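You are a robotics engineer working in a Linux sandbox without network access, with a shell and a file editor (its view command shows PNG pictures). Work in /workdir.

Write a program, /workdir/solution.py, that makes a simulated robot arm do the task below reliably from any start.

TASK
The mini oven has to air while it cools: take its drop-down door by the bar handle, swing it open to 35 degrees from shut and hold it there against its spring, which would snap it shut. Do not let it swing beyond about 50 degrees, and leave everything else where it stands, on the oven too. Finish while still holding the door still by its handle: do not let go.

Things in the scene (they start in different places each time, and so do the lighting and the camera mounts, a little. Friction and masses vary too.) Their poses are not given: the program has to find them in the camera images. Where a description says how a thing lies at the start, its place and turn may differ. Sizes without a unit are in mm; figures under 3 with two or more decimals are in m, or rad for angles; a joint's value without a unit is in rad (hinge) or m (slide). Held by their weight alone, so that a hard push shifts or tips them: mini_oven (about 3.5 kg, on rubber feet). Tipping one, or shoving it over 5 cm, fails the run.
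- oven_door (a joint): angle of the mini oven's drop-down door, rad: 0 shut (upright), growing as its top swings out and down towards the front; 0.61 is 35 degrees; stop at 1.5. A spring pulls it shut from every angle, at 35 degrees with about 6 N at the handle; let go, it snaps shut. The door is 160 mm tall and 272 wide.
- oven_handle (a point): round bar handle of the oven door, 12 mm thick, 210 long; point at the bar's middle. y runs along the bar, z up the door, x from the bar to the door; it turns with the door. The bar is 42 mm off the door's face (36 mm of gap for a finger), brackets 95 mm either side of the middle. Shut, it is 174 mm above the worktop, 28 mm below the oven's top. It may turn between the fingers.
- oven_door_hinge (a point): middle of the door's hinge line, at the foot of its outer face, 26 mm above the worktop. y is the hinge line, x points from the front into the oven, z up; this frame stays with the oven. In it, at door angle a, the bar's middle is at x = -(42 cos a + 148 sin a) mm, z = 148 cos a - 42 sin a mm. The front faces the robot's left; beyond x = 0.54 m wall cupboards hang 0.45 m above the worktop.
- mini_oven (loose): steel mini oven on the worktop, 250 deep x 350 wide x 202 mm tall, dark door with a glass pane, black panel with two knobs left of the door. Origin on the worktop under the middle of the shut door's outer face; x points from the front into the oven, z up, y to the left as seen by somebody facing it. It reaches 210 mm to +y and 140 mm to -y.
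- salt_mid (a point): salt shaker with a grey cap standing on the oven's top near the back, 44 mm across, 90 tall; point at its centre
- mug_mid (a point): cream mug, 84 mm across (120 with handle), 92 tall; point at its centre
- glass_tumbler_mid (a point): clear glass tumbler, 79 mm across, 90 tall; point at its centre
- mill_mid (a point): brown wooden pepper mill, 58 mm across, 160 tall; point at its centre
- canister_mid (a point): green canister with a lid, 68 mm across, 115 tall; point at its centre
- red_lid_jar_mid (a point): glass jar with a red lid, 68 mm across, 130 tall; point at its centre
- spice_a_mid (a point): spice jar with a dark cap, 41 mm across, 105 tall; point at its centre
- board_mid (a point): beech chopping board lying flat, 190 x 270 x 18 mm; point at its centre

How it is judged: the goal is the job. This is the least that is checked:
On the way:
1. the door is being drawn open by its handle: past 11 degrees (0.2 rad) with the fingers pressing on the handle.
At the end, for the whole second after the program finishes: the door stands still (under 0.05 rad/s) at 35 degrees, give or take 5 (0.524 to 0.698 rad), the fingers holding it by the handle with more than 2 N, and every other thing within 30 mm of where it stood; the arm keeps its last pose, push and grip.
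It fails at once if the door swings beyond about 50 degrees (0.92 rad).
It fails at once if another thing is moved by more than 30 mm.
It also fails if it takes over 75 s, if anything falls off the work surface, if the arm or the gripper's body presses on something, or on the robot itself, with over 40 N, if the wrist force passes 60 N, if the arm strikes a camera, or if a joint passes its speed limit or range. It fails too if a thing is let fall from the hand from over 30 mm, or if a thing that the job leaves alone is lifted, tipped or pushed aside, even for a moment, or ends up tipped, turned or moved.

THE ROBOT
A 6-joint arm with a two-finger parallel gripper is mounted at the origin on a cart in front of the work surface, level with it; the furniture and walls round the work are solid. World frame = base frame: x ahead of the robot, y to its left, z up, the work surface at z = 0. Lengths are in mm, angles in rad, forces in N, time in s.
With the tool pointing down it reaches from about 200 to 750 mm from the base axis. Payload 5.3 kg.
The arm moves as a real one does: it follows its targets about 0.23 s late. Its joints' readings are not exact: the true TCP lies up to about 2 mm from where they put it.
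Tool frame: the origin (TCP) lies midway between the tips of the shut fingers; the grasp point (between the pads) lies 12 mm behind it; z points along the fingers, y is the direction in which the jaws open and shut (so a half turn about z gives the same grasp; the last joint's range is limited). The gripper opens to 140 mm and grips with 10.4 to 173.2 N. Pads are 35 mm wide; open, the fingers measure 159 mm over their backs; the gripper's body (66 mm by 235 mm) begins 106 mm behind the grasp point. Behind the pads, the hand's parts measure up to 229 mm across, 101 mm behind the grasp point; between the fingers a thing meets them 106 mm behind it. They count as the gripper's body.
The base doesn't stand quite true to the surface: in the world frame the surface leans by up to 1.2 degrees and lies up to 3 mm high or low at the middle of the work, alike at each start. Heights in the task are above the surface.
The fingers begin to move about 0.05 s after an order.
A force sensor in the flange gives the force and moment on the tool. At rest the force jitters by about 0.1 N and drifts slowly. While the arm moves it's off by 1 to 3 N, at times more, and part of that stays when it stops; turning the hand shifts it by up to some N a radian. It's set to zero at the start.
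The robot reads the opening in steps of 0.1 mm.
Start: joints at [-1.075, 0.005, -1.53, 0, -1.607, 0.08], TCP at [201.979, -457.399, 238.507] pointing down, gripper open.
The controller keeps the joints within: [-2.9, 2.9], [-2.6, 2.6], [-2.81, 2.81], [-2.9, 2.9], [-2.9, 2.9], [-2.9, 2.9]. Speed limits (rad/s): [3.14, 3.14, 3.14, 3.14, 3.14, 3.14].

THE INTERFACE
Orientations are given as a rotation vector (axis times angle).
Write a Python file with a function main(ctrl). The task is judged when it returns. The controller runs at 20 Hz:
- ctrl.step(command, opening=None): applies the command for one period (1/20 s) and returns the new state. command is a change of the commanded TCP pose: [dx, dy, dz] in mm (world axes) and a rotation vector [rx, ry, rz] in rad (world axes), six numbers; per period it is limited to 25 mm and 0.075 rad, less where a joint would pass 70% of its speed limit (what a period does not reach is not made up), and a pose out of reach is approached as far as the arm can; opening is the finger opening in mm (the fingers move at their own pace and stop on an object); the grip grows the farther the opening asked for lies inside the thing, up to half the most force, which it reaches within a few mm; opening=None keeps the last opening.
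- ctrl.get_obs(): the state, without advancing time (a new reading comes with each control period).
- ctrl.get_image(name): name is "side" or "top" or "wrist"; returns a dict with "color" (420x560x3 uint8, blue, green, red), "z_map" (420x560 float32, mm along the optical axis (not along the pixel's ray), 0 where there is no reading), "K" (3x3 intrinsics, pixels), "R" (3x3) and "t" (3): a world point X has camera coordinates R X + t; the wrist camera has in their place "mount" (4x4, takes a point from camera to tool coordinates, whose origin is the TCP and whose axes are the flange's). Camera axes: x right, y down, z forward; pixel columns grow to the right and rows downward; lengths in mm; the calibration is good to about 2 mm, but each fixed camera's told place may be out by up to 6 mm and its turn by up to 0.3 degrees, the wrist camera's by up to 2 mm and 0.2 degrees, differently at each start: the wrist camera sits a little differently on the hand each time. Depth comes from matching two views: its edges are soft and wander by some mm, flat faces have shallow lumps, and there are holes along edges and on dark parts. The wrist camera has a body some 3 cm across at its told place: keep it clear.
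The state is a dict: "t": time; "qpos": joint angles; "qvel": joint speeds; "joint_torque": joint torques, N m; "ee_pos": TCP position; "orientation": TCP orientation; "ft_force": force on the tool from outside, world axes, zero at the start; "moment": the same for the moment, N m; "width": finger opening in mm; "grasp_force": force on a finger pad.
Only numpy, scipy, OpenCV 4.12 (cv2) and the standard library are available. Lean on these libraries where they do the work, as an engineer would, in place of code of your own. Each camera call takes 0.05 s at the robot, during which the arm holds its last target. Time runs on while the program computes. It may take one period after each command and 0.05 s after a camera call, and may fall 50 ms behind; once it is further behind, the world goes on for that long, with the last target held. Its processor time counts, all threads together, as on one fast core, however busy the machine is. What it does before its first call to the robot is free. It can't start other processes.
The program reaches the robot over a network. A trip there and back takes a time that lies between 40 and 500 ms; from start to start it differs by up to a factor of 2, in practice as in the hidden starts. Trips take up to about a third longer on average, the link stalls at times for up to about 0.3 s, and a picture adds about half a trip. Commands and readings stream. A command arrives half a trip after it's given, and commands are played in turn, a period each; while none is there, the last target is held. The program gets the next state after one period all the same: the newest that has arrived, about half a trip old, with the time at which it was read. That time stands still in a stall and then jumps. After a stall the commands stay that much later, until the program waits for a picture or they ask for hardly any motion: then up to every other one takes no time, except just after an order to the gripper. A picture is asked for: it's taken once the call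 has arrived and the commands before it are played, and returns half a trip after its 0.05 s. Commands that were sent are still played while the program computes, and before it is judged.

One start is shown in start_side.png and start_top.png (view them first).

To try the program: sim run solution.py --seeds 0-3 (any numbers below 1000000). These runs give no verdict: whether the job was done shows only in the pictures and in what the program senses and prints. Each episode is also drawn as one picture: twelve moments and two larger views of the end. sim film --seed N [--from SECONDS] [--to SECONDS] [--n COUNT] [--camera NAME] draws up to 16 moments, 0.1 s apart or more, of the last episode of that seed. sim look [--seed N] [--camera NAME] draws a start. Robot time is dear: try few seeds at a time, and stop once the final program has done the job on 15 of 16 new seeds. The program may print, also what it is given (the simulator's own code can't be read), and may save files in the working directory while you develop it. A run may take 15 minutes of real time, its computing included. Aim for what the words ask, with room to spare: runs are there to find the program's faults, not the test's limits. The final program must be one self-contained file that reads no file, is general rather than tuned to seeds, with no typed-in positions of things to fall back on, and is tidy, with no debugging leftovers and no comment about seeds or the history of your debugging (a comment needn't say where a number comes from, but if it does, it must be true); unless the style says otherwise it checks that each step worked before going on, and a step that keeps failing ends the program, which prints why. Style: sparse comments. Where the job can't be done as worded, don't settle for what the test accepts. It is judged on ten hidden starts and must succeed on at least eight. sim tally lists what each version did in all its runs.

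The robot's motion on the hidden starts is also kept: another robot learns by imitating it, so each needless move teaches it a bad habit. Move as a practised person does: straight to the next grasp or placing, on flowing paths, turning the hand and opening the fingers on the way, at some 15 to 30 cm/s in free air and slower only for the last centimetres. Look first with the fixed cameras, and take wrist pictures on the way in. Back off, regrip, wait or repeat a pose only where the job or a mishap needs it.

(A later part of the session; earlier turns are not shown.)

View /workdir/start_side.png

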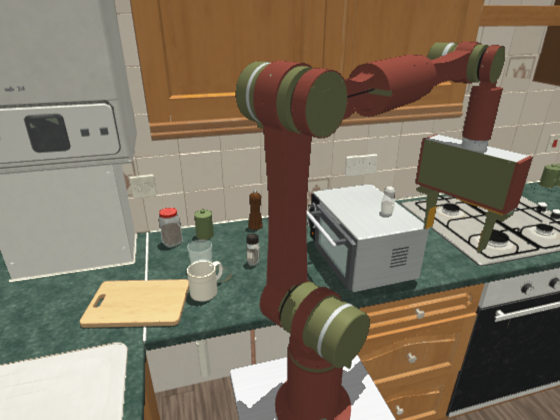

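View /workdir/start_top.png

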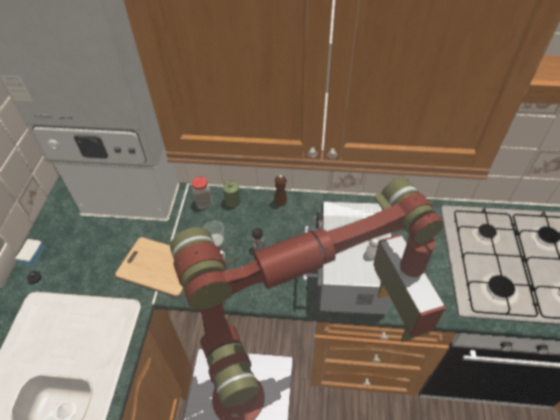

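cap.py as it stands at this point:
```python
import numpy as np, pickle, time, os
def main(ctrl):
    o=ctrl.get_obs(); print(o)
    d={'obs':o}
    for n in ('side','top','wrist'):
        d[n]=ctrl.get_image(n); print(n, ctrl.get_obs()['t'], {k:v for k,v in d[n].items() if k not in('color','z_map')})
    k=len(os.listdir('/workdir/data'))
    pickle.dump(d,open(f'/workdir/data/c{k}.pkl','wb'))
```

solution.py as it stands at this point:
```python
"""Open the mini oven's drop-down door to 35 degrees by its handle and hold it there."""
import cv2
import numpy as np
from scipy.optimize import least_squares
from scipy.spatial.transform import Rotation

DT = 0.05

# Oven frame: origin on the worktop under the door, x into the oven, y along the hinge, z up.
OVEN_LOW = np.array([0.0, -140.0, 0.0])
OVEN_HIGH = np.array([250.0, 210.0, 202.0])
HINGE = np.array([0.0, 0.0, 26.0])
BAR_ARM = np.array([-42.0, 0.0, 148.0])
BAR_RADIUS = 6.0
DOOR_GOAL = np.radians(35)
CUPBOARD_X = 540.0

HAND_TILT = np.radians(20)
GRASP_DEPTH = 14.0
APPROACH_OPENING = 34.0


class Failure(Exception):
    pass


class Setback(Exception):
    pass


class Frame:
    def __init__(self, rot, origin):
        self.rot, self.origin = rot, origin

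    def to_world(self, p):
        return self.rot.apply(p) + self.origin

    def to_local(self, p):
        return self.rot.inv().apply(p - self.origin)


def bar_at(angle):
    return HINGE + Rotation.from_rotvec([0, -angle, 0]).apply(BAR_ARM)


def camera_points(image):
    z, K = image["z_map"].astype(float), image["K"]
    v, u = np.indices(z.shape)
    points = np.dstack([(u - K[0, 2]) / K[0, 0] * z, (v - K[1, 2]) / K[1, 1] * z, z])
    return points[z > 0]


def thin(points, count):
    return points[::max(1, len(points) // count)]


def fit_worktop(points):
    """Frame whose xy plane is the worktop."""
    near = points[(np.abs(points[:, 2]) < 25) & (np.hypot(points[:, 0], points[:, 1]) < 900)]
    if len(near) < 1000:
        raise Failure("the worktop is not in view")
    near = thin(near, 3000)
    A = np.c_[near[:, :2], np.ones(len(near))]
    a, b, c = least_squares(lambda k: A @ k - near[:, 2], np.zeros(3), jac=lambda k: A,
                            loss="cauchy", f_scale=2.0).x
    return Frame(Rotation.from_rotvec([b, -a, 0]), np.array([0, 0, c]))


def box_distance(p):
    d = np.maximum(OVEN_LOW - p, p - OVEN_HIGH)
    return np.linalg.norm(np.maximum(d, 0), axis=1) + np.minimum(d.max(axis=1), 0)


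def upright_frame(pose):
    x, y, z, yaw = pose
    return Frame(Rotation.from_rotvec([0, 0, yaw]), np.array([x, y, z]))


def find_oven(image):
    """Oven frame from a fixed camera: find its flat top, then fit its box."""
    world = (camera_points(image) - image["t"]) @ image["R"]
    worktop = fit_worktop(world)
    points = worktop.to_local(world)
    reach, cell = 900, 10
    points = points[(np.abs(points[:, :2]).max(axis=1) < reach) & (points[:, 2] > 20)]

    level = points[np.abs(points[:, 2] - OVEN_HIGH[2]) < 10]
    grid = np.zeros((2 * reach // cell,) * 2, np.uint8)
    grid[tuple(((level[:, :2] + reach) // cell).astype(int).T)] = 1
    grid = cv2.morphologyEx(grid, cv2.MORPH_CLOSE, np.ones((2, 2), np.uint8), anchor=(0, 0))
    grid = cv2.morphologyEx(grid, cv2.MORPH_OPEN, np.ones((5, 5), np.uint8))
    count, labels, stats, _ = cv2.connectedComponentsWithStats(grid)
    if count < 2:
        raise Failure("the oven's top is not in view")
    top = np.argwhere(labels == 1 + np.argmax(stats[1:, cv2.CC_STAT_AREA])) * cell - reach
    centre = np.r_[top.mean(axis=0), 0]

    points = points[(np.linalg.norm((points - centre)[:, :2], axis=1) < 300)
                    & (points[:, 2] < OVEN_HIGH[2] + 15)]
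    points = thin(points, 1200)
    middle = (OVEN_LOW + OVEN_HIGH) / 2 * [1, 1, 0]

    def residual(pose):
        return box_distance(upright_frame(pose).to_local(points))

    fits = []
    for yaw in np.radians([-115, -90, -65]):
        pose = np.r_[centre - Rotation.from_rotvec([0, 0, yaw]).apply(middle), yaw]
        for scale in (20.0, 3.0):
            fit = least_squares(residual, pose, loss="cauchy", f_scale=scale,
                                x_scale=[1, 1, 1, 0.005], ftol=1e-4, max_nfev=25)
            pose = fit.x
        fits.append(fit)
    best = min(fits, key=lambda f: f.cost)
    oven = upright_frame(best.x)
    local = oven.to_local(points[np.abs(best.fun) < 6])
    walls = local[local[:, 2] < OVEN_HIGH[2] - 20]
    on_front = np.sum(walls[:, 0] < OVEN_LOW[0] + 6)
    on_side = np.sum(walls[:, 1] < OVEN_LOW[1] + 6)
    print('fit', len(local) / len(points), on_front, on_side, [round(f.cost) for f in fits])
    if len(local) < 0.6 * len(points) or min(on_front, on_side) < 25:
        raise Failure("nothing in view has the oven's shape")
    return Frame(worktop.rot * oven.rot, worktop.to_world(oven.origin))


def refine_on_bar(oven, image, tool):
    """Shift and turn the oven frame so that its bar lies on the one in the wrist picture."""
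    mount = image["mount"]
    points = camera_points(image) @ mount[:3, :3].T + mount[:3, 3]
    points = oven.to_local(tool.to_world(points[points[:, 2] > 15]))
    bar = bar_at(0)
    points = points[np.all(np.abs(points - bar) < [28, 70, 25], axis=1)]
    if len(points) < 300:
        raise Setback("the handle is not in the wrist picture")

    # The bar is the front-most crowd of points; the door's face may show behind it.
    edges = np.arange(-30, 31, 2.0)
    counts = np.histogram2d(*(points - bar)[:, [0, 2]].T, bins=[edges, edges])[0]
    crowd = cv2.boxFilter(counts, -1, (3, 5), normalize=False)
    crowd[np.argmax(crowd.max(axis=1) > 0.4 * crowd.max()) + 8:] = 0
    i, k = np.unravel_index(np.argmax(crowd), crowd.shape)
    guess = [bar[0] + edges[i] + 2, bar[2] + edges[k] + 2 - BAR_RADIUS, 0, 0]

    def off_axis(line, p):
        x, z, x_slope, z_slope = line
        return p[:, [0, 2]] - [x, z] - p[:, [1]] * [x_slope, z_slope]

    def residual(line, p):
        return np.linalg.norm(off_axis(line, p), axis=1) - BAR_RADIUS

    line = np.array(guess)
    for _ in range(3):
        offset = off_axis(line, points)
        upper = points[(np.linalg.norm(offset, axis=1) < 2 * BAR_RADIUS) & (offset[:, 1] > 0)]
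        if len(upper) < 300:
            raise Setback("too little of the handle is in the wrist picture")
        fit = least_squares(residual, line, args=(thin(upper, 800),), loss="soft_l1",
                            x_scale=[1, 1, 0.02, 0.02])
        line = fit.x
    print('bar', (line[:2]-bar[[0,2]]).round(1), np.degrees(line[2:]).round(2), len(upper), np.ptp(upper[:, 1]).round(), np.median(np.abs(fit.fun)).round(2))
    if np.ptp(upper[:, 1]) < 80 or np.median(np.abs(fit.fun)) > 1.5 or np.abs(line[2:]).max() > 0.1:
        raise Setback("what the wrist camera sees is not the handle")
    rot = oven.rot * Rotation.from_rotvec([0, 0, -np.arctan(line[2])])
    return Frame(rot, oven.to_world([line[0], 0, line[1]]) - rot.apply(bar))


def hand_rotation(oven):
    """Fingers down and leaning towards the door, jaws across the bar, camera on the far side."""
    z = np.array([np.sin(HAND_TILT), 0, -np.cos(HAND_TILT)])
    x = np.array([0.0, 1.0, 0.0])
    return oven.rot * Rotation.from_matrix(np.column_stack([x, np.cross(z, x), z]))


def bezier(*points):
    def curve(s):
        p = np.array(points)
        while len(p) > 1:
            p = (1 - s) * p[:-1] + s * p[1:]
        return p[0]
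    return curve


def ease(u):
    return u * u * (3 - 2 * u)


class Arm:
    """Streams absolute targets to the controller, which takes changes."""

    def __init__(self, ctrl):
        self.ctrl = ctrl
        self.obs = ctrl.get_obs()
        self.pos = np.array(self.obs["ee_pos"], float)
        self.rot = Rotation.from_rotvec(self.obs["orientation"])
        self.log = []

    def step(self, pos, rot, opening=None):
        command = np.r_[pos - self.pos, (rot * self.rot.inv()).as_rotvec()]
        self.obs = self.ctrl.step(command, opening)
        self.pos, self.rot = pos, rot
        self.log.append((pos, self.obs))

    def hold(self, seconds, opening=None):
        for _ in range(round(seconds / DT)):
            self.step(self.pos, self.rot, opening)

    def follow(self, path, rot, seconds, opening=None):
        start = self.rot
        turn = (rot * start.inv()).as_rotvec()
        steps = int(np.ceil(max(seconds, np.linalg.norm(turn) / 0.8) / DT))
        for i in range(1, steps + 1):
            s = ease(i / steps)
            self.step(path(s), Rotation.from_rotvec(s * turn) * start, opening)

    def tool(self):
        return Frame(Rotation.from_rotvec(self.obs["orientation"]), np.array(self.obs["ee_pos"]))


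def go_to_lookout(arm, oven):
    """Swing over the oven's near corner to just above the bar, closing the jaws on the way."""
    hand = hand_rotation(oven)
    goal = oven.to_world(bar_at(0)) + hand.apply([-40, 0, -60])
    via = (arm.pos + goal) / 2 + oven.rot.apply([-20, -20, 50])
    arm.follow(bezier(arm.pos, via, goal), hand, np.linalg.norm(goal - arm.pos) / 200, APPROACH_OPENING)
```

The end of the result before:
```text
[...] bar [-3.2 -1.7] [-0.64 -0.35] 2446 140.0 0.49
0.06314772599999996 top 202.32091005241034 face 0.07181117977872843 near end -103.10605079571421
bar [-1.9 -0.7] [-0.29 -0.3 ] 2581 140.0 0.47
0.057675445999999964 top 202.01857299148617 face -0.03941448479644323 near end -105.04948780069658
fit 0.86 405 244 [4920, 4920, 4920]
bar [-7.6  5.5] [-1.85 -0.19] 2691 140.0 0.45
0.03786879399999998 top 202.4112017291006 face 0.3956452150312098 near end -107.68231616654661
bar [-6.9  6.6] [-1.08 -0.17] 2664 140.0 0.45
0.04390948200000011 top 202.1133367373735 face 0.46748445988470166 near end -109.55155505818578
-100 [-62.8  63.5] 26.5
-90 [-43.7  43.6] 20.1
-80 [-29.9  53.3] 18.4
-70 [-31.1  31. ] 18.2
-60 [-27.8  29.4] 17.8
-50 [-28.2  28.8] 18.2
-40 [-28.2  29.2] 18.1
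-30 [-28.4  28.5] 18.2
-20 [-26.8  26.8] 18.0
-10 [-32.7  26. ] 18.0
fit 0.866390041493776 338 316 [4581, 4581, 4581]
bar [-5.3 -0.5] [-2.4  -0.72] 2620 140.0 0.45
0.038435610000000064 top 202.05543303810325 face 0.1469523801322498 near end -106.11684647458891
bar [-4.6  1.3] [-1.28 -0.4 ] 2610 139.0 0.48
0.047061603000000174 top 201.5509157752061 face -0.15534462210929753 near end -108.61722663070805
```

```bash
cd /workdir; python3 - <<'E'
s=open('solution.py').read()
s=s.replace("return u * u * (3 - 2 * u)","return u ** 3 * (10 - 15 * u + 6 * u * u)")
s=s.replace("np.linalg.norm(turn) / 0.8","np.linalg.norm(turn) / 0.75")
s=s[:s.index("    def follow(")]+'''    def follow(self, path, rot, seconds, opening=None, watch=None):
        """Run along path(0..1), turning to rot; watch is called after each period."""
        start = self.rot
        turn = (rot * start.inv()).as_rotvec()
        steps = int(np.ceil(max(seconds, np.linalg.norm(turn) / 0.75) / DT))
        for i in range(1, steps + 1):
            s = ease(i / steps)
            self.step(path(s), Rotation.from_rotvec(s * turn) * start, opening)
            if watch:
                watch()

    def wait_until(self, condition, timeout, opening=None):
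        for _ in range(round(timeout / DT)):
            if condition():
                return True
            self.hold(DT, opening)
        return condition()

    def picture(self, camera):
        image = self.ctrl.get_image(camera)
        self.obs = self.ctrl.get_obs()
        return image

    def tool(self):
        return Frame(Rotation.from_rotvec(self.obs["orientation"]), np.array(self.obs["ee_pos"]))

    def arrived(self, tolerance):
        return np.linalg.norm(self.obs["ee_pos"] - self.pos) < tolerance

    def holds_bar(self):
        return abs(self.obs["width"] - 2 * BAR_RADIUS) < 3 and self.obs["grasp_force"] > 5

    def tare(self):
        self.force_zero = np.array(self.obs["ft_force"])

    def force(self):
        return self.obs["ft_force"] - self.force_zero


def lookout(oven):
    """Just above the bar and a little nearer the robot, which keeps the camera off the cupboards."""
    return oven.to_world(bar_at(0)) + hand_rotation(oven).apply([-35, 0, -60])


def grasp_position(oven, angle):
    return oven.to_world(bar_at(angle)) + hand_rotation(oven).apply([0, 0, GRASP_DEPTH])


def swing_in(arm, oven):
    """Swing over the oven's near corner to the lookout, narrowing the jaws on the way."""
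    goal = lookout(oven)
    via = (arm.pos + goal) / 2 + oven.rot.apply([-20, -20, 50])
    seconds = max(1.2, np.linalg.norm(goal - arm.pos) / 190)
    arm.follow(bezier(arm.pos, via, goal), hand_rotation(oven), seconds, APPROACH_OPENING)


def sight_bar(arm, oven):
    arm.hold(0.4)
    image = arm.picture("wrist")
    if not arm.arrived(5):
        raise Failure("the arm did not reach the place above the handle")
    arm.tare()
    return refine_on_bar(oven, image, arm.tool())


def take_bar(arm, oven):
    def watch():
        if np.linalg.norm(arm.force()) > BUMP_FORCE:
            raise Setback("the fingers bumped on the way to the bar")

    hand, goal = hand_rotation(oven), grasp_position(oven, 0)
    arm.follow(bezier(arm.pos, goal + hand.apply([0, 0, -45]), goal), hand, 0.9, watch=watch)
    arm.hold(0.2)
    watch()
    if not arm.wait_until(arm.holds_bar, 2.0, GRIP_OPENING):
        raise Setback(f"the fingers did not close on the bar (opening {arm.obs['width']:.1f} mm)")


def draw_door(arm, oven):
    """Carry the bar along its arc with the hand's lean unchanged; the bar turns between the pads."""
    def watch():
        if np.linalg.norm(arm.force()) > PULL_FORCE:
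            raise Failure("the door resists too much; stopped so as not to drag the oven")
        if arm.obs["width"] < BAR_RADIUS * 2 - 3:
            raise Setback("the bar slipped out of the fingers")

    arm.follow(lambda s: grasp_position(oven, s * DOOR_GOAL), arm.rot, 1.6, watch=watch)
    arm.wait_until(lambda: arm.arrived(1.5), 2.0)
    arm.hold(0.2)
'''
s=s.replace("        self.log = []\n","        self.log = []\n        self.tare()\n")
s=s.replace("APPROACH_OPENING = 34.0\n","APPROACH_OPENING = 34.0\nGRIP_OPENING = 10.5\nBUMP_FORCE = 12.0\nPULL_FORCE = 25.0\n")
open('solution.py','w').write(s)
E
cat > tail.py <<'E'

def main(ctrl):
    import pickle,os
    arm=Arm(ctrl)
    side=arm.picture('side')
    oven=find_oven(side)
    print(oven.to_world(bar_at(0)),oven.rot.as_euler('xyz',degrees=True))
    swing_in(arm,oven)
    oven=sight_bar(arm,oven)
    n=len(arm.log)
    try:
        take_bar(arm,oven)
        draw_door(arm,oven)
    except Exception as e: print('EXC',e)
    arm.hold(1.0)
    for pos,ob in arm.log[n::3]:
        print(round(ob['t'],2),oven.to_local(pos).round(1),oven.to_local(ob['ee_pos']).round(1),round(ob['width'],1),round(ob['grasp_force'],1),oven.rot.inv().apply(ob['ft_force']-arm.force_zero).round(1))
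    w=arm.picture('wrist')
    k=len(os.listdir('/workdir/data'))
    pickle.dump(dict(side=side,wrist=w,obs=arm.obs,oven=(oven.rot.as_rotvec(),oven.origin)),open(f'/workdir/data/c{k}.pkl','wb'))
E
cat solution.py tail.py > c3.py; sim run c3.py --seeds 0-1
```

```text
seed 0: ran (9.81 s, 0.05 s of it while the program computed)
  peaks (forces smoothed over 0.04 s; joint_speed as a share of its limit): {'wrist_N': 49.96, 'joint_speed': 0.35}
  printed:
    fit 0.9087301587301587 262 403 [3811, 3811, 3811]
    [ 429.27645603 -233.65417241  159.05075652] [  0.25469611   1.11188449 -85.30189018]
    bar [-1.6 10.7] [-1.13 -0.15] 2660 140.0 0.47
    EXC the door resists too much; stopped so as not to drag the oven
    3.4 [-61.6 -34.5 219.6] [-61.3 -34.7 220.2] 34.0 0.0 [-0.1 -0.1 -0.2]
    3.6 [-60.2 -29.5 217. ] [-61.3 -34.6 220.1] 34.0 0.0 [-0.4 -0.5 -0.3]
    3.69 [-55.7 -17.  207.5] [-61.4 -34.6 220.1] 34.0 0.0 [-0.3 -0.3 -0.4]
    3.92 [-48.4  -5.4 190.3] [-61.4 -34.6 220.1] 34.0 0.0 [-0.3 -0.5 -0.4]
    4.02 [-41.2  -0.6 171.8] [-61.4 -34.5 220.1] 34.0 0.0 [-0.7 -0.6  0.6]
    4.14 [-37.6  -0.  161.8] [-61.  -33.1 217.8] 34.0 0.0 [ 0.2 -0.9  0.3]
    4.28 [-37.2   0.  160.8] [-59.8 -27.1 210.7] 34.0 0.0 [-0.6 -1.2 -0.5]
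    4.49 [-37.2   0.  160.8] [-52.8 -10.5 196.7] 34.0 0.0 [-1.3 -0.  -0.4]
    4.67 [-37.2   0.  160.8] [-45.1  -0.6 185.5] 34.0 0.0 [-0.3 -0.2  0.1]
    4.83 [-37.2   0.  160.8] [-40.7   0.5 173.5] 34.0 0.0 [-0.2  0.1 -1. ]
    4.97 [-37.2   0.  160.8] [-38.2   0.2 165.7] 34.0 0.0 [ 0.1 -0.6 -1.4]
    5.03 [-37.2   0.  160.8] [-3.77e+01  1.00e-01  1.64e+02] 34.0 0.0 [-0.1 -0.1 -0.6]
    5.24 [-37.2   0.  160.8] [-3.700e+01  1.000e-01  1.619e+02] 11.9 1.4 [-2.2 -0.7  1. ]
    5.42 [-37.4   0.  160.8] [-37.    0.2 161.9] 11.4 36.4 [-3.  -2.1  3.4]
    5.55 [-39.9   0.  160.1] [-37.    0.2 161.9] 11.4 36.4 [-4.5 -2.5  8.1]
    5.68 [-46.5   0.  157.9] [-37.    0.2 161.9] 11.4 36.4 [-4.6 -2.5  8.2]
    5.88 [-57.1   0.  153.7] [-3.700e+01  1.000e-01  1.618e+02] 11.4 36.4 [-4.5 -2.7  8.1]
    5.93 [-70.5   0.  147. ] [-37.    0.2 161.9] 11.4 36.4 [-4.9 -2.6  7.8]
    6.08 [-84.3   0.  138.3] [-3.700e+01  1.000e-01  1.618e+02] 11.4 36.4 [-6.3 -0.5 12.5]
    6.32 [-96.6   0.  128.6] [-37.2   0.2 161.6] 11.4 36.6 [-4.1 -2.6 23.8]
    6.39 [-103.1    0.   122.5] [-38.    0.2 161.2] 11.4 36.6 [-3.2 -7.1 33.1]
    6.58 [-103.1    0.   122.5] [-47.1   0.6 158. ] 11.4 36.5 [ -6.2 -19.   41.7]
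    6.74 [-103.1    0.   122.5] [-60.8   0.7 151.5] 11.4 36.5 [-12.3 -15.3  43.2]
    6.89 [-103.1    0.   122.5] [-75.5   0.5 142.8] 11.4 36.4 [-10.9  -3.6  34.3]
    7.04 [-103.1    0.   122.5] [-88.9   0.6 132.7] 11.4 36.4 [-12.3  -2.3  28.8]
    7.1 [-103.1    0.   122.5] [-93.    0.7 129.2] 11.4 36.4 [-12.9  -1.2  25.9]
    7.25 [-103.1    0.   122.5] [-97.8   0.7 124.7] 11.4 36.4 [-9.3  0.7 20.2]
seed 1: ran (10.27 s)
  peaks (forces smoothed over 0.04 s; joint_speed as a share of its limit): {'wrist_N': 51.26, 'joint_speed': 0.35}
  printed:
    fit 0.8914604948124502 268 390 [4182, 4182, 4182]
    [ 444.04099133 -238.07495961  163.62934788] [  0.44404587   0.92039811 -85.36123303]
    bar [-12.2   4.9] [-1.12 -0.53] 2725 140.0 0.45
    EXC the door resists too much; stopped so as not to drag the oven
    3.64 [-51.1 -34.7 225.5] [-50.7 -34.9 226. ] 34.0 0.0 [0. 0. 0.]
    3.73 [-51.2 -29.7 222. ] [-50.7 -34.9 226. ] 34.0 0.0 [ 0.  -0.5  0. ]
    3.88 [-50.5 -17.1 210.4] [-50.8 -34.8 226. ] 34.0 0.0 [-0.1 -0.2 -0.1]
    4.17 [-46.8  -5.5 191.3] [-50.8 -34.8 226. ] 34.0 0.0 [-0.3 -0.7 -0.3]
    4.32 [-41.1  -0.6 171.9] [-50.8 -34.8 226. ] 34.0 0.0 [-0.2 -0.5 -0. ]
    4.41 [-37.6  -0.  161.8] [-50.8 -34.6 226. ] 34.0 0.0 [-0.1 -0.9  1.3]
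    4.56 [-37.2  -0.  160.8] [-51.1 -32.3 222.9] 34.0 0.0 [ 0.1 -0.3  0.6]
    4.76 [-37.2  -0.  160.8] [-50.4 -22.9 212.2] 34.0 0.0 [ 0.8 -0.7  1.4]
    4.89 [-37.2  -0.  160.8] [-48.2 -11.1 201.3] 34.0 0.0 [ 0.4 -0.7  0.1]
    5.04 [-37.2  -0.  160.8] [-45.1  -1.4 184.7] 34.0 0.0 [-0.8 -0.5  0.5]
    5.21 [-37.2  -0.  160.8] [-40.6   0.4 169. ] 34.0 0.0 [-0.   0.3 -0.4]
    5.35 [-37.2  -0.  160.8] [-38.3   0.4 163.8] 34.0 0.0 [ 0.8 -0.6  0.3]
    5.45 [-37.2  -0.  160.8] [-37.5   0.3 162.6] 29.1 0.0 [ 0.7 -0.7  0.6]
    5.62 [-37.2  -0.  160.8] [-35.7   0.2 162.7] 11.5 28.0 [ 4.5 -1.5  3.3]
    5.77 [-37.9  -0.  160.7] [-35.6   0.3 162.7] 11.4 36.5 [ 3.7 -2.   4.6]
    5.85 [-41.6  -0.  159.5] [-35.5   0.3 162.7] 11.4 36.5 [ 3.7 -1.8  4.7]
    6.0 [-49.6  -0.  156.7] [-35.5   0.3 162.7] 11.4 36.5 [ 2.7 -2.1  8.8]
    6.27 [-61.4  -0.  151.7] [-35.6   0.3 162.7] 11.4 36.5 [ 2.4 -1.9  8.7]
    6.4 [-75.1  -0.  144.3] [-35.5   0.3 162.7] 11.4 36.5 [ 2.6 -1.9  8.8]
    6.55 [-88.7  -0.  135.1] [-35.5   0.2 162.6] 11.4 36.5 [ 1.   0.5 13.3]
    6.64 [-100.    -0.   125.5] [-36.    0.2 162.4] 11.4 36.6 [-0.1 -1.1 22. ]
    6.79 [-103.1   -0.   122.5] [-39.6   0.6 161. ] 11.4 36.6 [ -6.1 -18.1  44.9]
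    6.94 [-103.1   -0.   122.5] [-48.4   0.8 157.5] 11.4 36.5 [-10.2 -19.2  47.3]
    7.15 [-103.1   -0.   122.5] [-67.2   0.6 148. ] 11.4 36.4 [-10.   -1.9  33. ]
    7.31 [-103.1   -0.   122.5] [-80.5   0.8 139.2] 11.4 36.4 [-6.2 -0.6 25.5]
    7.46 [-103.1   -0.   122.5] [-90.4   0.9 131.2] 11.4 36.5 [-5.3  2.1 21.9]
    7.62 [-103.1   -0.   122.5] [-97.4   0.9 124.8] 11.4 36.5 [-0.6  4.6 13.1]
    7.77 [-103.1   -0.   122.5] [-99.3   0.9 122.9] 11.4 36.5 [ 1.9  6.3 13.6]
seed 0 drawn, picture: /workdir/pics/film_9_0.png
seed 1 drawn, picture: /workdir/pics/film_9_1.png
2 run
```

View /workdir/pics/film_9_0.png

```bash
cd /workdir; cat > v4.py <<'E'
import pickle,sys
from solution import *
rows=[]
for k in sys.argv[1:]:
    d=pickle.load(open(f'data/c{k}.pkl','rb'))
    oven=Frame(Rotation.from_rotvec(d['oven'][0]),d['oven'][1]); w=d['wrist'];o=d['obs']
    c=camera_points(w)@w['mount'][:3,:3].T+w['mount'][:3,3]
    p=oven.to_local(Rotation.from_rotvec(o['orientation']).apply(c)+o['ee_pos'])
    img=np.zeros((420,560,3),np.uint8)
    q=p[(p[:,1]>20)&(p[:,1]<80)]
    col=cv2.applyColorMap(((q[:,1]+80)/160*255).astype(np.uint8)[:,None],cv2.COLORMAP_TURBO)[:,0]
    f=lambda x,z:(int((x+170)*2),int((220-z)*2))
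    u=((q[:,0]+170)*2).astype(int);v=((220-q[:,2])*2).astype(int);m=(u>=0)&(u<560)&(v>=0)&(v<420)
    img[v[m],u[m]]=col[m]
    b=bar_at(DOOR_GOAL);cv2.circle(img,f(b[0],b[2]),12,(255,255,255));cv2.rectangle(img,f(14,202),(600,500),(255,255,255))
    cv2.line(img,f(0,26),f(-160*np.sin(DOOR_GOAL),26+160*np.cos(DOOR_GOAL)),(255,255,255))
    rows.append(np.hstack([w['color'],img]))
cv2.imwrite('a.png',np.vstack(rows))
E
python3 v4.py 7 8
```

View /workdir/a.png

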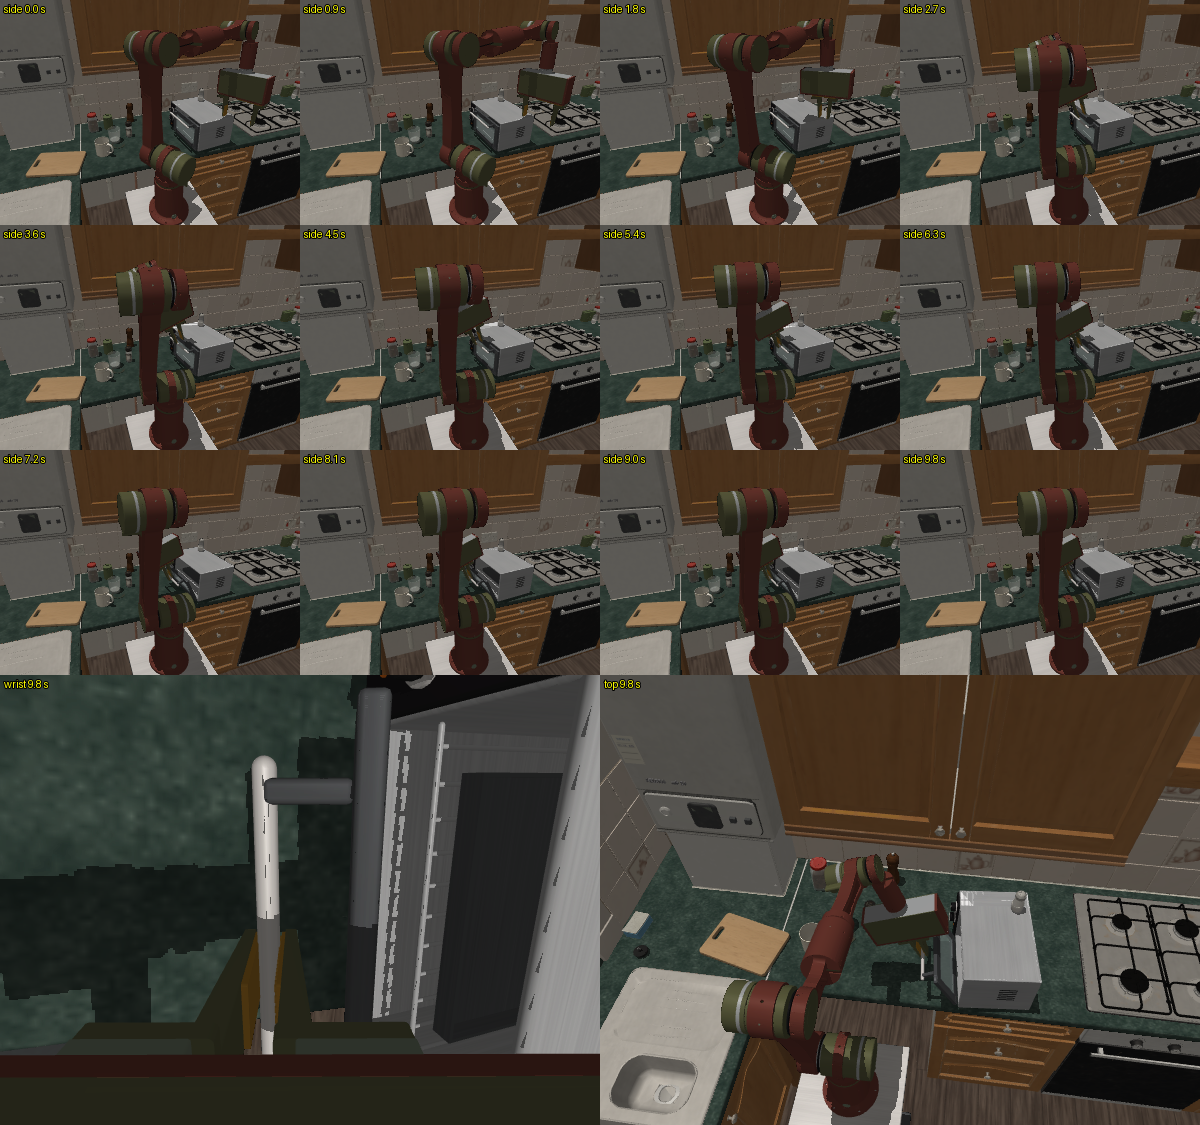

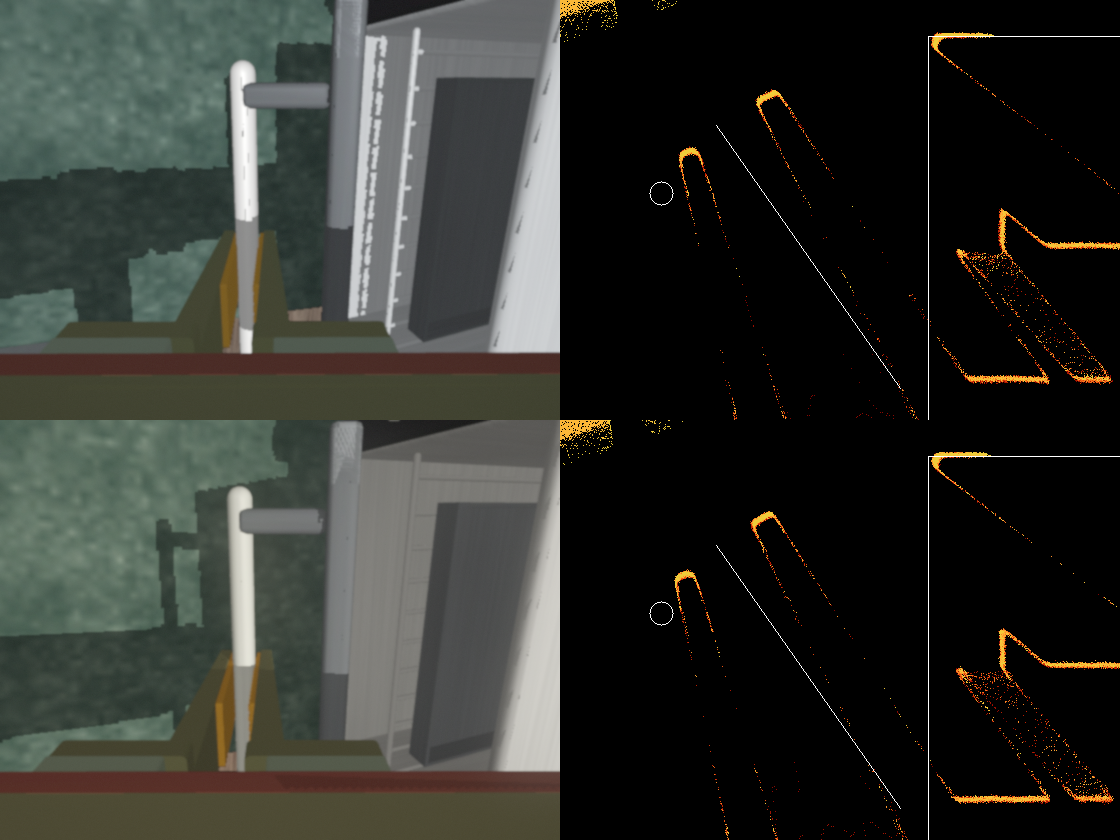

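```bash
cd /workdir; sed -i 's/GRIP_OPENING = 10.5/GRIP_OPENING = 11.4/; s/arm.rot, 1.6, watch/arm.rot, 2.2, watch/; s/PULL_FORCE = 25.0/PULL_FORCE = 35.0/' solution.py
python3 - <<'E'
s=open('solution.py').read()
s=s.replace("    arm.hold(0.2)\n    watch()","    arm.hold(0.35)\n    watch()")
open('solution.py','w').write(s)
E
sed -i 's/    import pickle,os/    import pickle,os; np.set_printoptions(suppress=True)/' tail.py
cat solution.py tail.py > c3.py; sim run c3.py --seeds 2-3; python3 v4.py 9 10
```

View /workdir/a.png

```text
seed 2: ran (12.76 s, 0.11 s of it while the program computed)
  peaks (forces smoothed over 0.04 s; joint_speed as a share of its limit): {'wrist_N': 27.75, 'joint_speed': 0.29}
  printed:
    fit 0.8769349845201239 266 405 [4333, 4333, 4333]
    [ 438.94665887 -302.46293004  165.89629161] [  0.70510198   1.25949816 -87.62284085]
    bar [3.7 2.1] [-0.82 -0.57] 2423 140.0 0.47
    3.23 [-66.6 -34.5 228.2] [-66.4 -34.7 228.8] 34.0 0.0 [0.4 0.1 0.2]
    3.39 [-64.5 -29.6 224.3] [-66.4 -34.7 228.7] 34.0 0.0 [0.3 0.5 0.3]
    3.48 [-58.2 -17.1 211.7] [-66.4 -34.6 228.7] 34.0 0.0 [0.  0.5 0.3]
    3.7 [-49.2  -5.5 191.7] [-66.4 -34.6 228.7] 34.0 0.0 [0.3 0.2 0.7]
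    3.83 [-41.3  -0.6 171.9] [-66.1 -33.8 227.3] 34.0 0.0 [-0.8 -1.   1.7]
    4.01 [-37.6  -0.  161.8] [-63.8 -27.3 217.7] 34.0 0.0 [-1.3  0.1 -0.4]
    4.15 [-37.2   0.  160.8] [-58.4 -15.6 205.4] 34.0 0.0 [-0.7 -1.1  0.8]
    4.32 [-37.2   0.  160.8] [-47.7  -2.6 189.5] 34.0 0.0 [-0.4  1.7  1.5]
    4.46 [-37.2   0.  160.8] [-41.1   0.7 175. ] 34.0 0.0 [-1.   0.2 -0. ]
    4.61 [-37.2   0.  160.8] [-38.1   0.5 165.9] 34.0 0.0 [0.5 0.6 0.4]
    4.73 [-37.2   0.  160.8] [-37.2   0.3 163.2] 34.0 0.0 [-0.2  1.2  0.9]
    4.91 [-37.2   0.  160.8] [-36.9   0.2 162. ] 31.9 0.0 [-0.2  0.8  0.2]
    5.07 [-37.2   0.  160.8] [-36.9   0.1 161.6] 12.5 0.3 [-0.2  0.5  0.5]
    5.16 [-37.2   0.  160.8] [-37.    0.2 161.6] 11.7 11.1 [-4.8  0.9  2.2]
    5.37 [-37.5   0.  160.8] [-37.    0.1 161.6] 11.7 12.2 [-4.7  1.   2. ]
    5.45 [-39.1   0.  160.3] [-37.    0.1 161.6] 11.7 12.2 [-4.5  1.3  2.1]
    5.62 [-42.7   0.  159.2] [-37.    0.1 161.5] 11.7 12.2 [-4.6  1.1  2.2]
    5.78 [-48.7   0.  157.1] [-37.    0.1 161.5] 11.7 12.2 [-4.9  0.9  2.4]
    5.96 [-56.8   0.  153.8] [-37.    0.1 161.4] 11.7 12.3 [-7.9  1.4 11.5]
    6.11 [-66.3   0.  149.3] [-37.1   0.1 161.2] 11.7 12.3 [-8.3  2.  21.2]
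    6.22 [-76.4   0.  143.5] [-37.4   0.  160.9] 11.7 12.6 [-2.2  2.5 27.4]
    6.4 [-86.3   0.  136.8] [-41.9   0.1 159.2] 11.7 12.4 [-2.1  0.2 27.1]
    6.56 [-95.2   0.  129.7] [-50.1   0.1 155.8] 11.7 12.4 [-3.7  1.8 26.6]
    6.71 [-102.6    0.   123. ] [-59.5   0.3 151.1] 11.7 12.3 [-5.5  2.3 25.2]
    6.86 [-108.1    0.   117.3] [-69.9   0.4 145.2] 11.7 12.3 [-7.5  1.8 25.6]
    7.0 [-111.8    0.   113.2] [-79.7   0.5 138.6] 11.7 12.3 [-7.2  2.7 23.2]
    7.17 [-113.8    0.   110.9] [-90.    0.6 130.4] 11.7 12.3 [-7.5  3.7 20.1]
    7.27 [-114.5    0.   110.1] [-95.3   0.6 125.7] 11.7 12.3 [-6.4  3.7 18.9]
    7.4 [-114.5    0.   110. ] [-101.1    0.6  120. ] 11.7 12.3 [-6.  5. 15.]
    7.5 [-114.5    0.   110. ] [-104.4    0.6  116.4] 11.7 12.3 [-4.9  5.6 13.9]
    7.74 [-114.5    0.   110. ] [-109.1    0.7  111. ] 11.7 12.4 [-2.1  6.7 10.6]
    7.88 [-114.5    0.   110. ] [-110.1    0.7  109.7] 11.7 12.3 [-1.4  6.5 10.7]
    8.06 [-114.5    0.   110. ] [-110.5    0.7  109.2] 11.7 12.3 [-1.6  7.  11.3]
    8.22 [-114.5    0.   110. ] [-110.6    0.7  109.1] 11.7 12.3 [-1.6  6.8 11.3]
    8.37 [-114.5    0.   110. ] [-110.6    0.7  109.1] 11.7 12.3 [-1.8  6.7 11.3]
    8.48 [-114.5    0.   110. ] [-110.6    0.7  109.1] 11.7 12.3 [-1.6  6.9 11.2]
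    8.63 [-114.5    0.   110. ] [-110.6    0.7  109.1] 11.7 12.3 [-1.5  6.7 11.3]
    8.78 [-114.5    0.   110. ] [-110.6    0.7  109.1] 11.7 12.3 [-1.5  7.  11.5]
    8.9 [-114.5    0.   110. ] [-110.6    0.7  109.1] 11.7 12.3 [-1.7  7.  11. ]
    9.11 [-114.5    0.   110. ] [-110.6    0.7  109.1] 11.7 12.3 [-1.7  6.8 11.2]
    9.27 [-114.5    0.   110. ] [-110.6    0.7  109.1] 11.7 12.3 [-1.6  6.9 11.4]
    9.42 [-114.5    0.   110. ] [-110.6    0.7  109.1] 11.7 12.3 [-1.5  6.7 11.1]
    9.56 [-114.5    0.   110. ] [-110.6    0.7  109.1] 11.7 12.3 [-1.4  6.8 11.3]
    9.62 [-114.5    0.   110. ] [-110.6    0.6  109.1] 11.7 12.3 [-1.6  6.9 11.1]
    9.84 [-114.5    0.   110. ] [-110.6    0.7  109.1] 11.7 12.3 [-1.3  6.8 11.3]
    10.0 [-114.5    0.   110. ] [-110.6    0.7  109.1] 11.7 12.3 [-1.6  6.8 11.3]
    10.15 [-114.5    0.   110. ] [-110.6    0.7  109.1] 11.7 12.3 [-1.5  6.9 11.2]
    10.23 [-114.5    0.   110. ] [-110.6    0.7  109.1] 11.7 12.3 [-1.5  6.7 11.2]
    10.39 [-114.5    0.   110. ] [-110.7    0.7  109.1] 11.7 12.3 [-1.8  6.9 11.3]
    10.62 [-114.5    0.   110. ] [-110.7    0.7  109.1] 11.7 12.3 [-1.4  6.8 11.3]
seed 3: ran (13.47 s)
  peaks (forces smoothed over 0.04 s; joint_speed as a share of its limit): {'wrist_N': 27.43, 'joint_speed': 0.32}
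  printed:
    fit 0.8818255908720456 219 422 [4054, 4054, 4054]
    [ 434.25858343 -304.04597047  172.09402728] [  0.40661076   0.74386336 -92.23005109]
    bar [-2.5 -4.8] [-1.2  -0.63] 2430 140.0 0.47
    3.49 [-60.7 -34.5 235.1] [-60.3 -34.7 235.7] 34.0 0.0 [-0.1  0.5  0.1]
    3.64 [-59.4 -29.5 230.2] [-60.4 -34.6 235.6] 34.0 0.0 [-0.2  0.4 -0.1]
    3.77 [-55.2 -17.  215.1] [-60.4 -34.6 235.7] 34.0 0.0 [-0.3  0.5 -0.3]
    3.93 [-48.3  -5.4 192.8] [-60.5 -34.6 235.6] 34.0 0.0 [-0.5  0.3 -0.1]
    4.08 [-41.2  -0.6 172.1] [-60.4 -34.5 235.6] 34.0 0.0 [-0.5 -0.1 -0.2]
    4.22 [-37.6  -0.  161.8] [-60.2 -33.8 234.8] 34.0 0.0 [-0.9  0.8  0.5]
    4.37 [-37.2   0.  160.8] [-59.  -28.6 228.8] 34.0 0.0 [ 0.  -0.2  1.3]
    4.47 [-37.2   0.  160.8] [-57.3 -21.5 221.1] 34.0 0.0 [-1.3  0.3  1.2]
    4.62 [-37.2   0.  160.8] [-52.8  -9.2 203.6] 34.0 0.0 [-1.5  1.2 -0.2]
    4.84 [-37.2   0.  160.8] [-43.3  -1.  175.1] 34.0 0.0 [-1.4  1.  -1.9]
    4.98 [-37.2   0.  160.8] [-39.3  -0.2 165.9] 34.0 0.0 [-0.9 -0.  -1.7]
    5.13 [-37.2   0.  160.8] [-37.6   0.1 162.8] 34.0 0.0 [-0.6  1.8 -0.3]
    5.28 [-37.2   0.  160.8] [-37.1   0.1 161.9] 34.0 0.0 [-1.5  1.1 -0.7]
    5.38 [-37.2   0.  160.8] [-36.9   0.1 161.7] 16.6 0.0 [-1.1  1.3 -0.4]
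    5.52 [-37.2   0.  160.8] [-36.    0.1 162. ] 11.8 7.1 [ 2.1  1.6 -0.5]
    5.72 [-37.5  -0.  160.8] [-36.    0.1 162. ] 11.7 12.4 [ 2.9  2.  -0.1]
    5.88 [-39.1   0.  160.3] [-36.    0.1 162. ] 11.7 12.4 [ 2.3  1.9 -0.5]
    6.02 [-42.7  -0.  159.2] [-36.    0.1 162. ] 11.7 12.4 [ 2.2  1.9 -0.6]
    6.18 [-48.7  -0.  157.1] [-36.    0.1 162. ] 11.7 12.4 [ 2.4  1.9 -0.3]
    6.33 [-56.8   0.  153.8] [-36.    0.1 161.9] 11.7 12.4 [0.2 1.  5.9]
    6.45 [-66.3   0.  149.3] [-35.9   0.1 161.9] 11.7 12.4 [0.1 0.9 6.2]
    6.6 [-76.4  -0.  143.5] [-36.    0.  161.9] 11.7 12.4 [-1.4  3.4 11.5]
    6.74 [-86.3   0.  136.8] [-36.1   0.  161.8] 11.7 12.6 [ 0.1  3.8 14.4]
    6.91 [-95.2   0.  129.7] [-38.6   0.3 160.5] 11.7 12.5 [-2.5 -3.4 27. ]
    7.06 [-102.6    0.   123. ] [-44.1   0.6 157.7] 11.7 12.5 [-2.9 -1.6 27.5]
    7.12 [-108.1    0.   117.3] [-47.3   0.7 156.3] 11.7 12.4 [-3.5 -0.5 25.5]
    7.28 [-111.8    0.   113.2] [-56.2   0.7 152.4] 11.7 12.4 [-3.3  3.8 22. ]
    7.42 [-113.8    0.   110.9] [-65.7   0.8 147.3] 11.7 12.4 [-4.   4.6 18.9]
    7.57 [-114.5    0.   110.1] [-75.5   0.9 141.2] 11.7 12.4 [-1.7  7.2 15.2]
    7.81 [-114.5    0.   110. ] [-90.6   1.  129.8] 11.7 12.5 [2.7 9.3 9.5]
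    7.92 [-114.5    0.   110. ] [-96.2   1.  124.8] 11.7 12.5 [2.4 9.8 8.5]
    8.07 [-114.5    0.   110. ] [-102.6    0.8  118.8] 11.7 12.5 [ 3.4 10.4  6.7]
    8.26 [-114.5    0.   110. ] [-108.2    0.9  113.3] 11.7 12.5 [ 4.9 10.1  4.7]
    8.44 [-114.5    0.   110. ] [-111.     0.9  110.3] 11.7 12.5 [ 6.7 11.3  3.4]
    8.57 [-114.5    0.   110. ] [-111.8    0.9  109.4] 11.7 12.5 [ 7.  11.6  2.4]
    8.7 [-114.5    0.   110. ] [-112.1    0.9  109. ] 11.7 12.5 [ 6.8 11.2  2.6]
    8.88 [-114.5    0.   110. ] [-112.2    0.9  108.9] 11.7 12.5 [ 6.9 11.   2.7]
    9.03 [-114.5    0.   110. ] [-112.3    0.9  108.9] 11.7 12.5 [ 6.4 11.2  2.5]
    9.17 [-114.5    0.   110. ] [-112.3    0.9  108.9] 11.7 12.5 [ 6.5 11.3  2.8]
    9.31 [-114.5    0.   110. ] [-112.3    0.9  108.9] 11.7 12.5 [ 6.5 11.   2.7]
    9.42 [-114.5    0.   110. ] [-112.3    0.9  108.9] 11.7 12.5 [ 6.6 11.1  2.8]
    9.57 [-114.5    0.   110. ] [-112.3    0.9  108.9] 11.7 12.5 [ 6.5 11.2  2.9]
    9.72 [-114.5    0.   110. ] [-112.3    0.9  108.9] 11.7 12.5 [ 6.5 11.1  2.9]
    9.83 [-114.5    0.   110. ] [-112.3    0.9  108.9] 11.7 12.5 [ 6.7 11.2  2.8]
    9.98 [-114.5    0.   110. ] [-112.2    0.9  108.9] 11.7 12.5 [ 6.8 11.2  2.9]
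    10.24 [-114.5    0.   110. ] [-112.3    0.9  108.9] 11.7 12.5 [ 6.6 11.5  2.8]
    10.39 [-114.5    0.   110. ] [-112.3    0.9  108.9] 11.7 12.5 [ 6.5 11.1  3. ]
    10.53 [-114.5    0.   110. ] [-112.3    0.9  108.9] 11.7 12.5 [ 6.5 11.3  2.9]
    10.68 [-114.5    0.   110. ] [-112.3    0.9  108.9] 11.7 12.5 [ 6.5 11.2  2.8]
    10.78 [-114.5    0.   110. ] [-112.3    0.9  108.9] 11.7 12.5 [ 6.6 11.2  2.8]
    10.93 [-114.5    0.   110. ] [-112.3    0.9  108.9] 11.7 12.5 [ 6.5 11.3  2.7]
seed 2 drawn, picture: /workdir/pics/film_11_2.png
seed 3 drawn, picture: /workdir/pics/film_11_3.png
2 run
```

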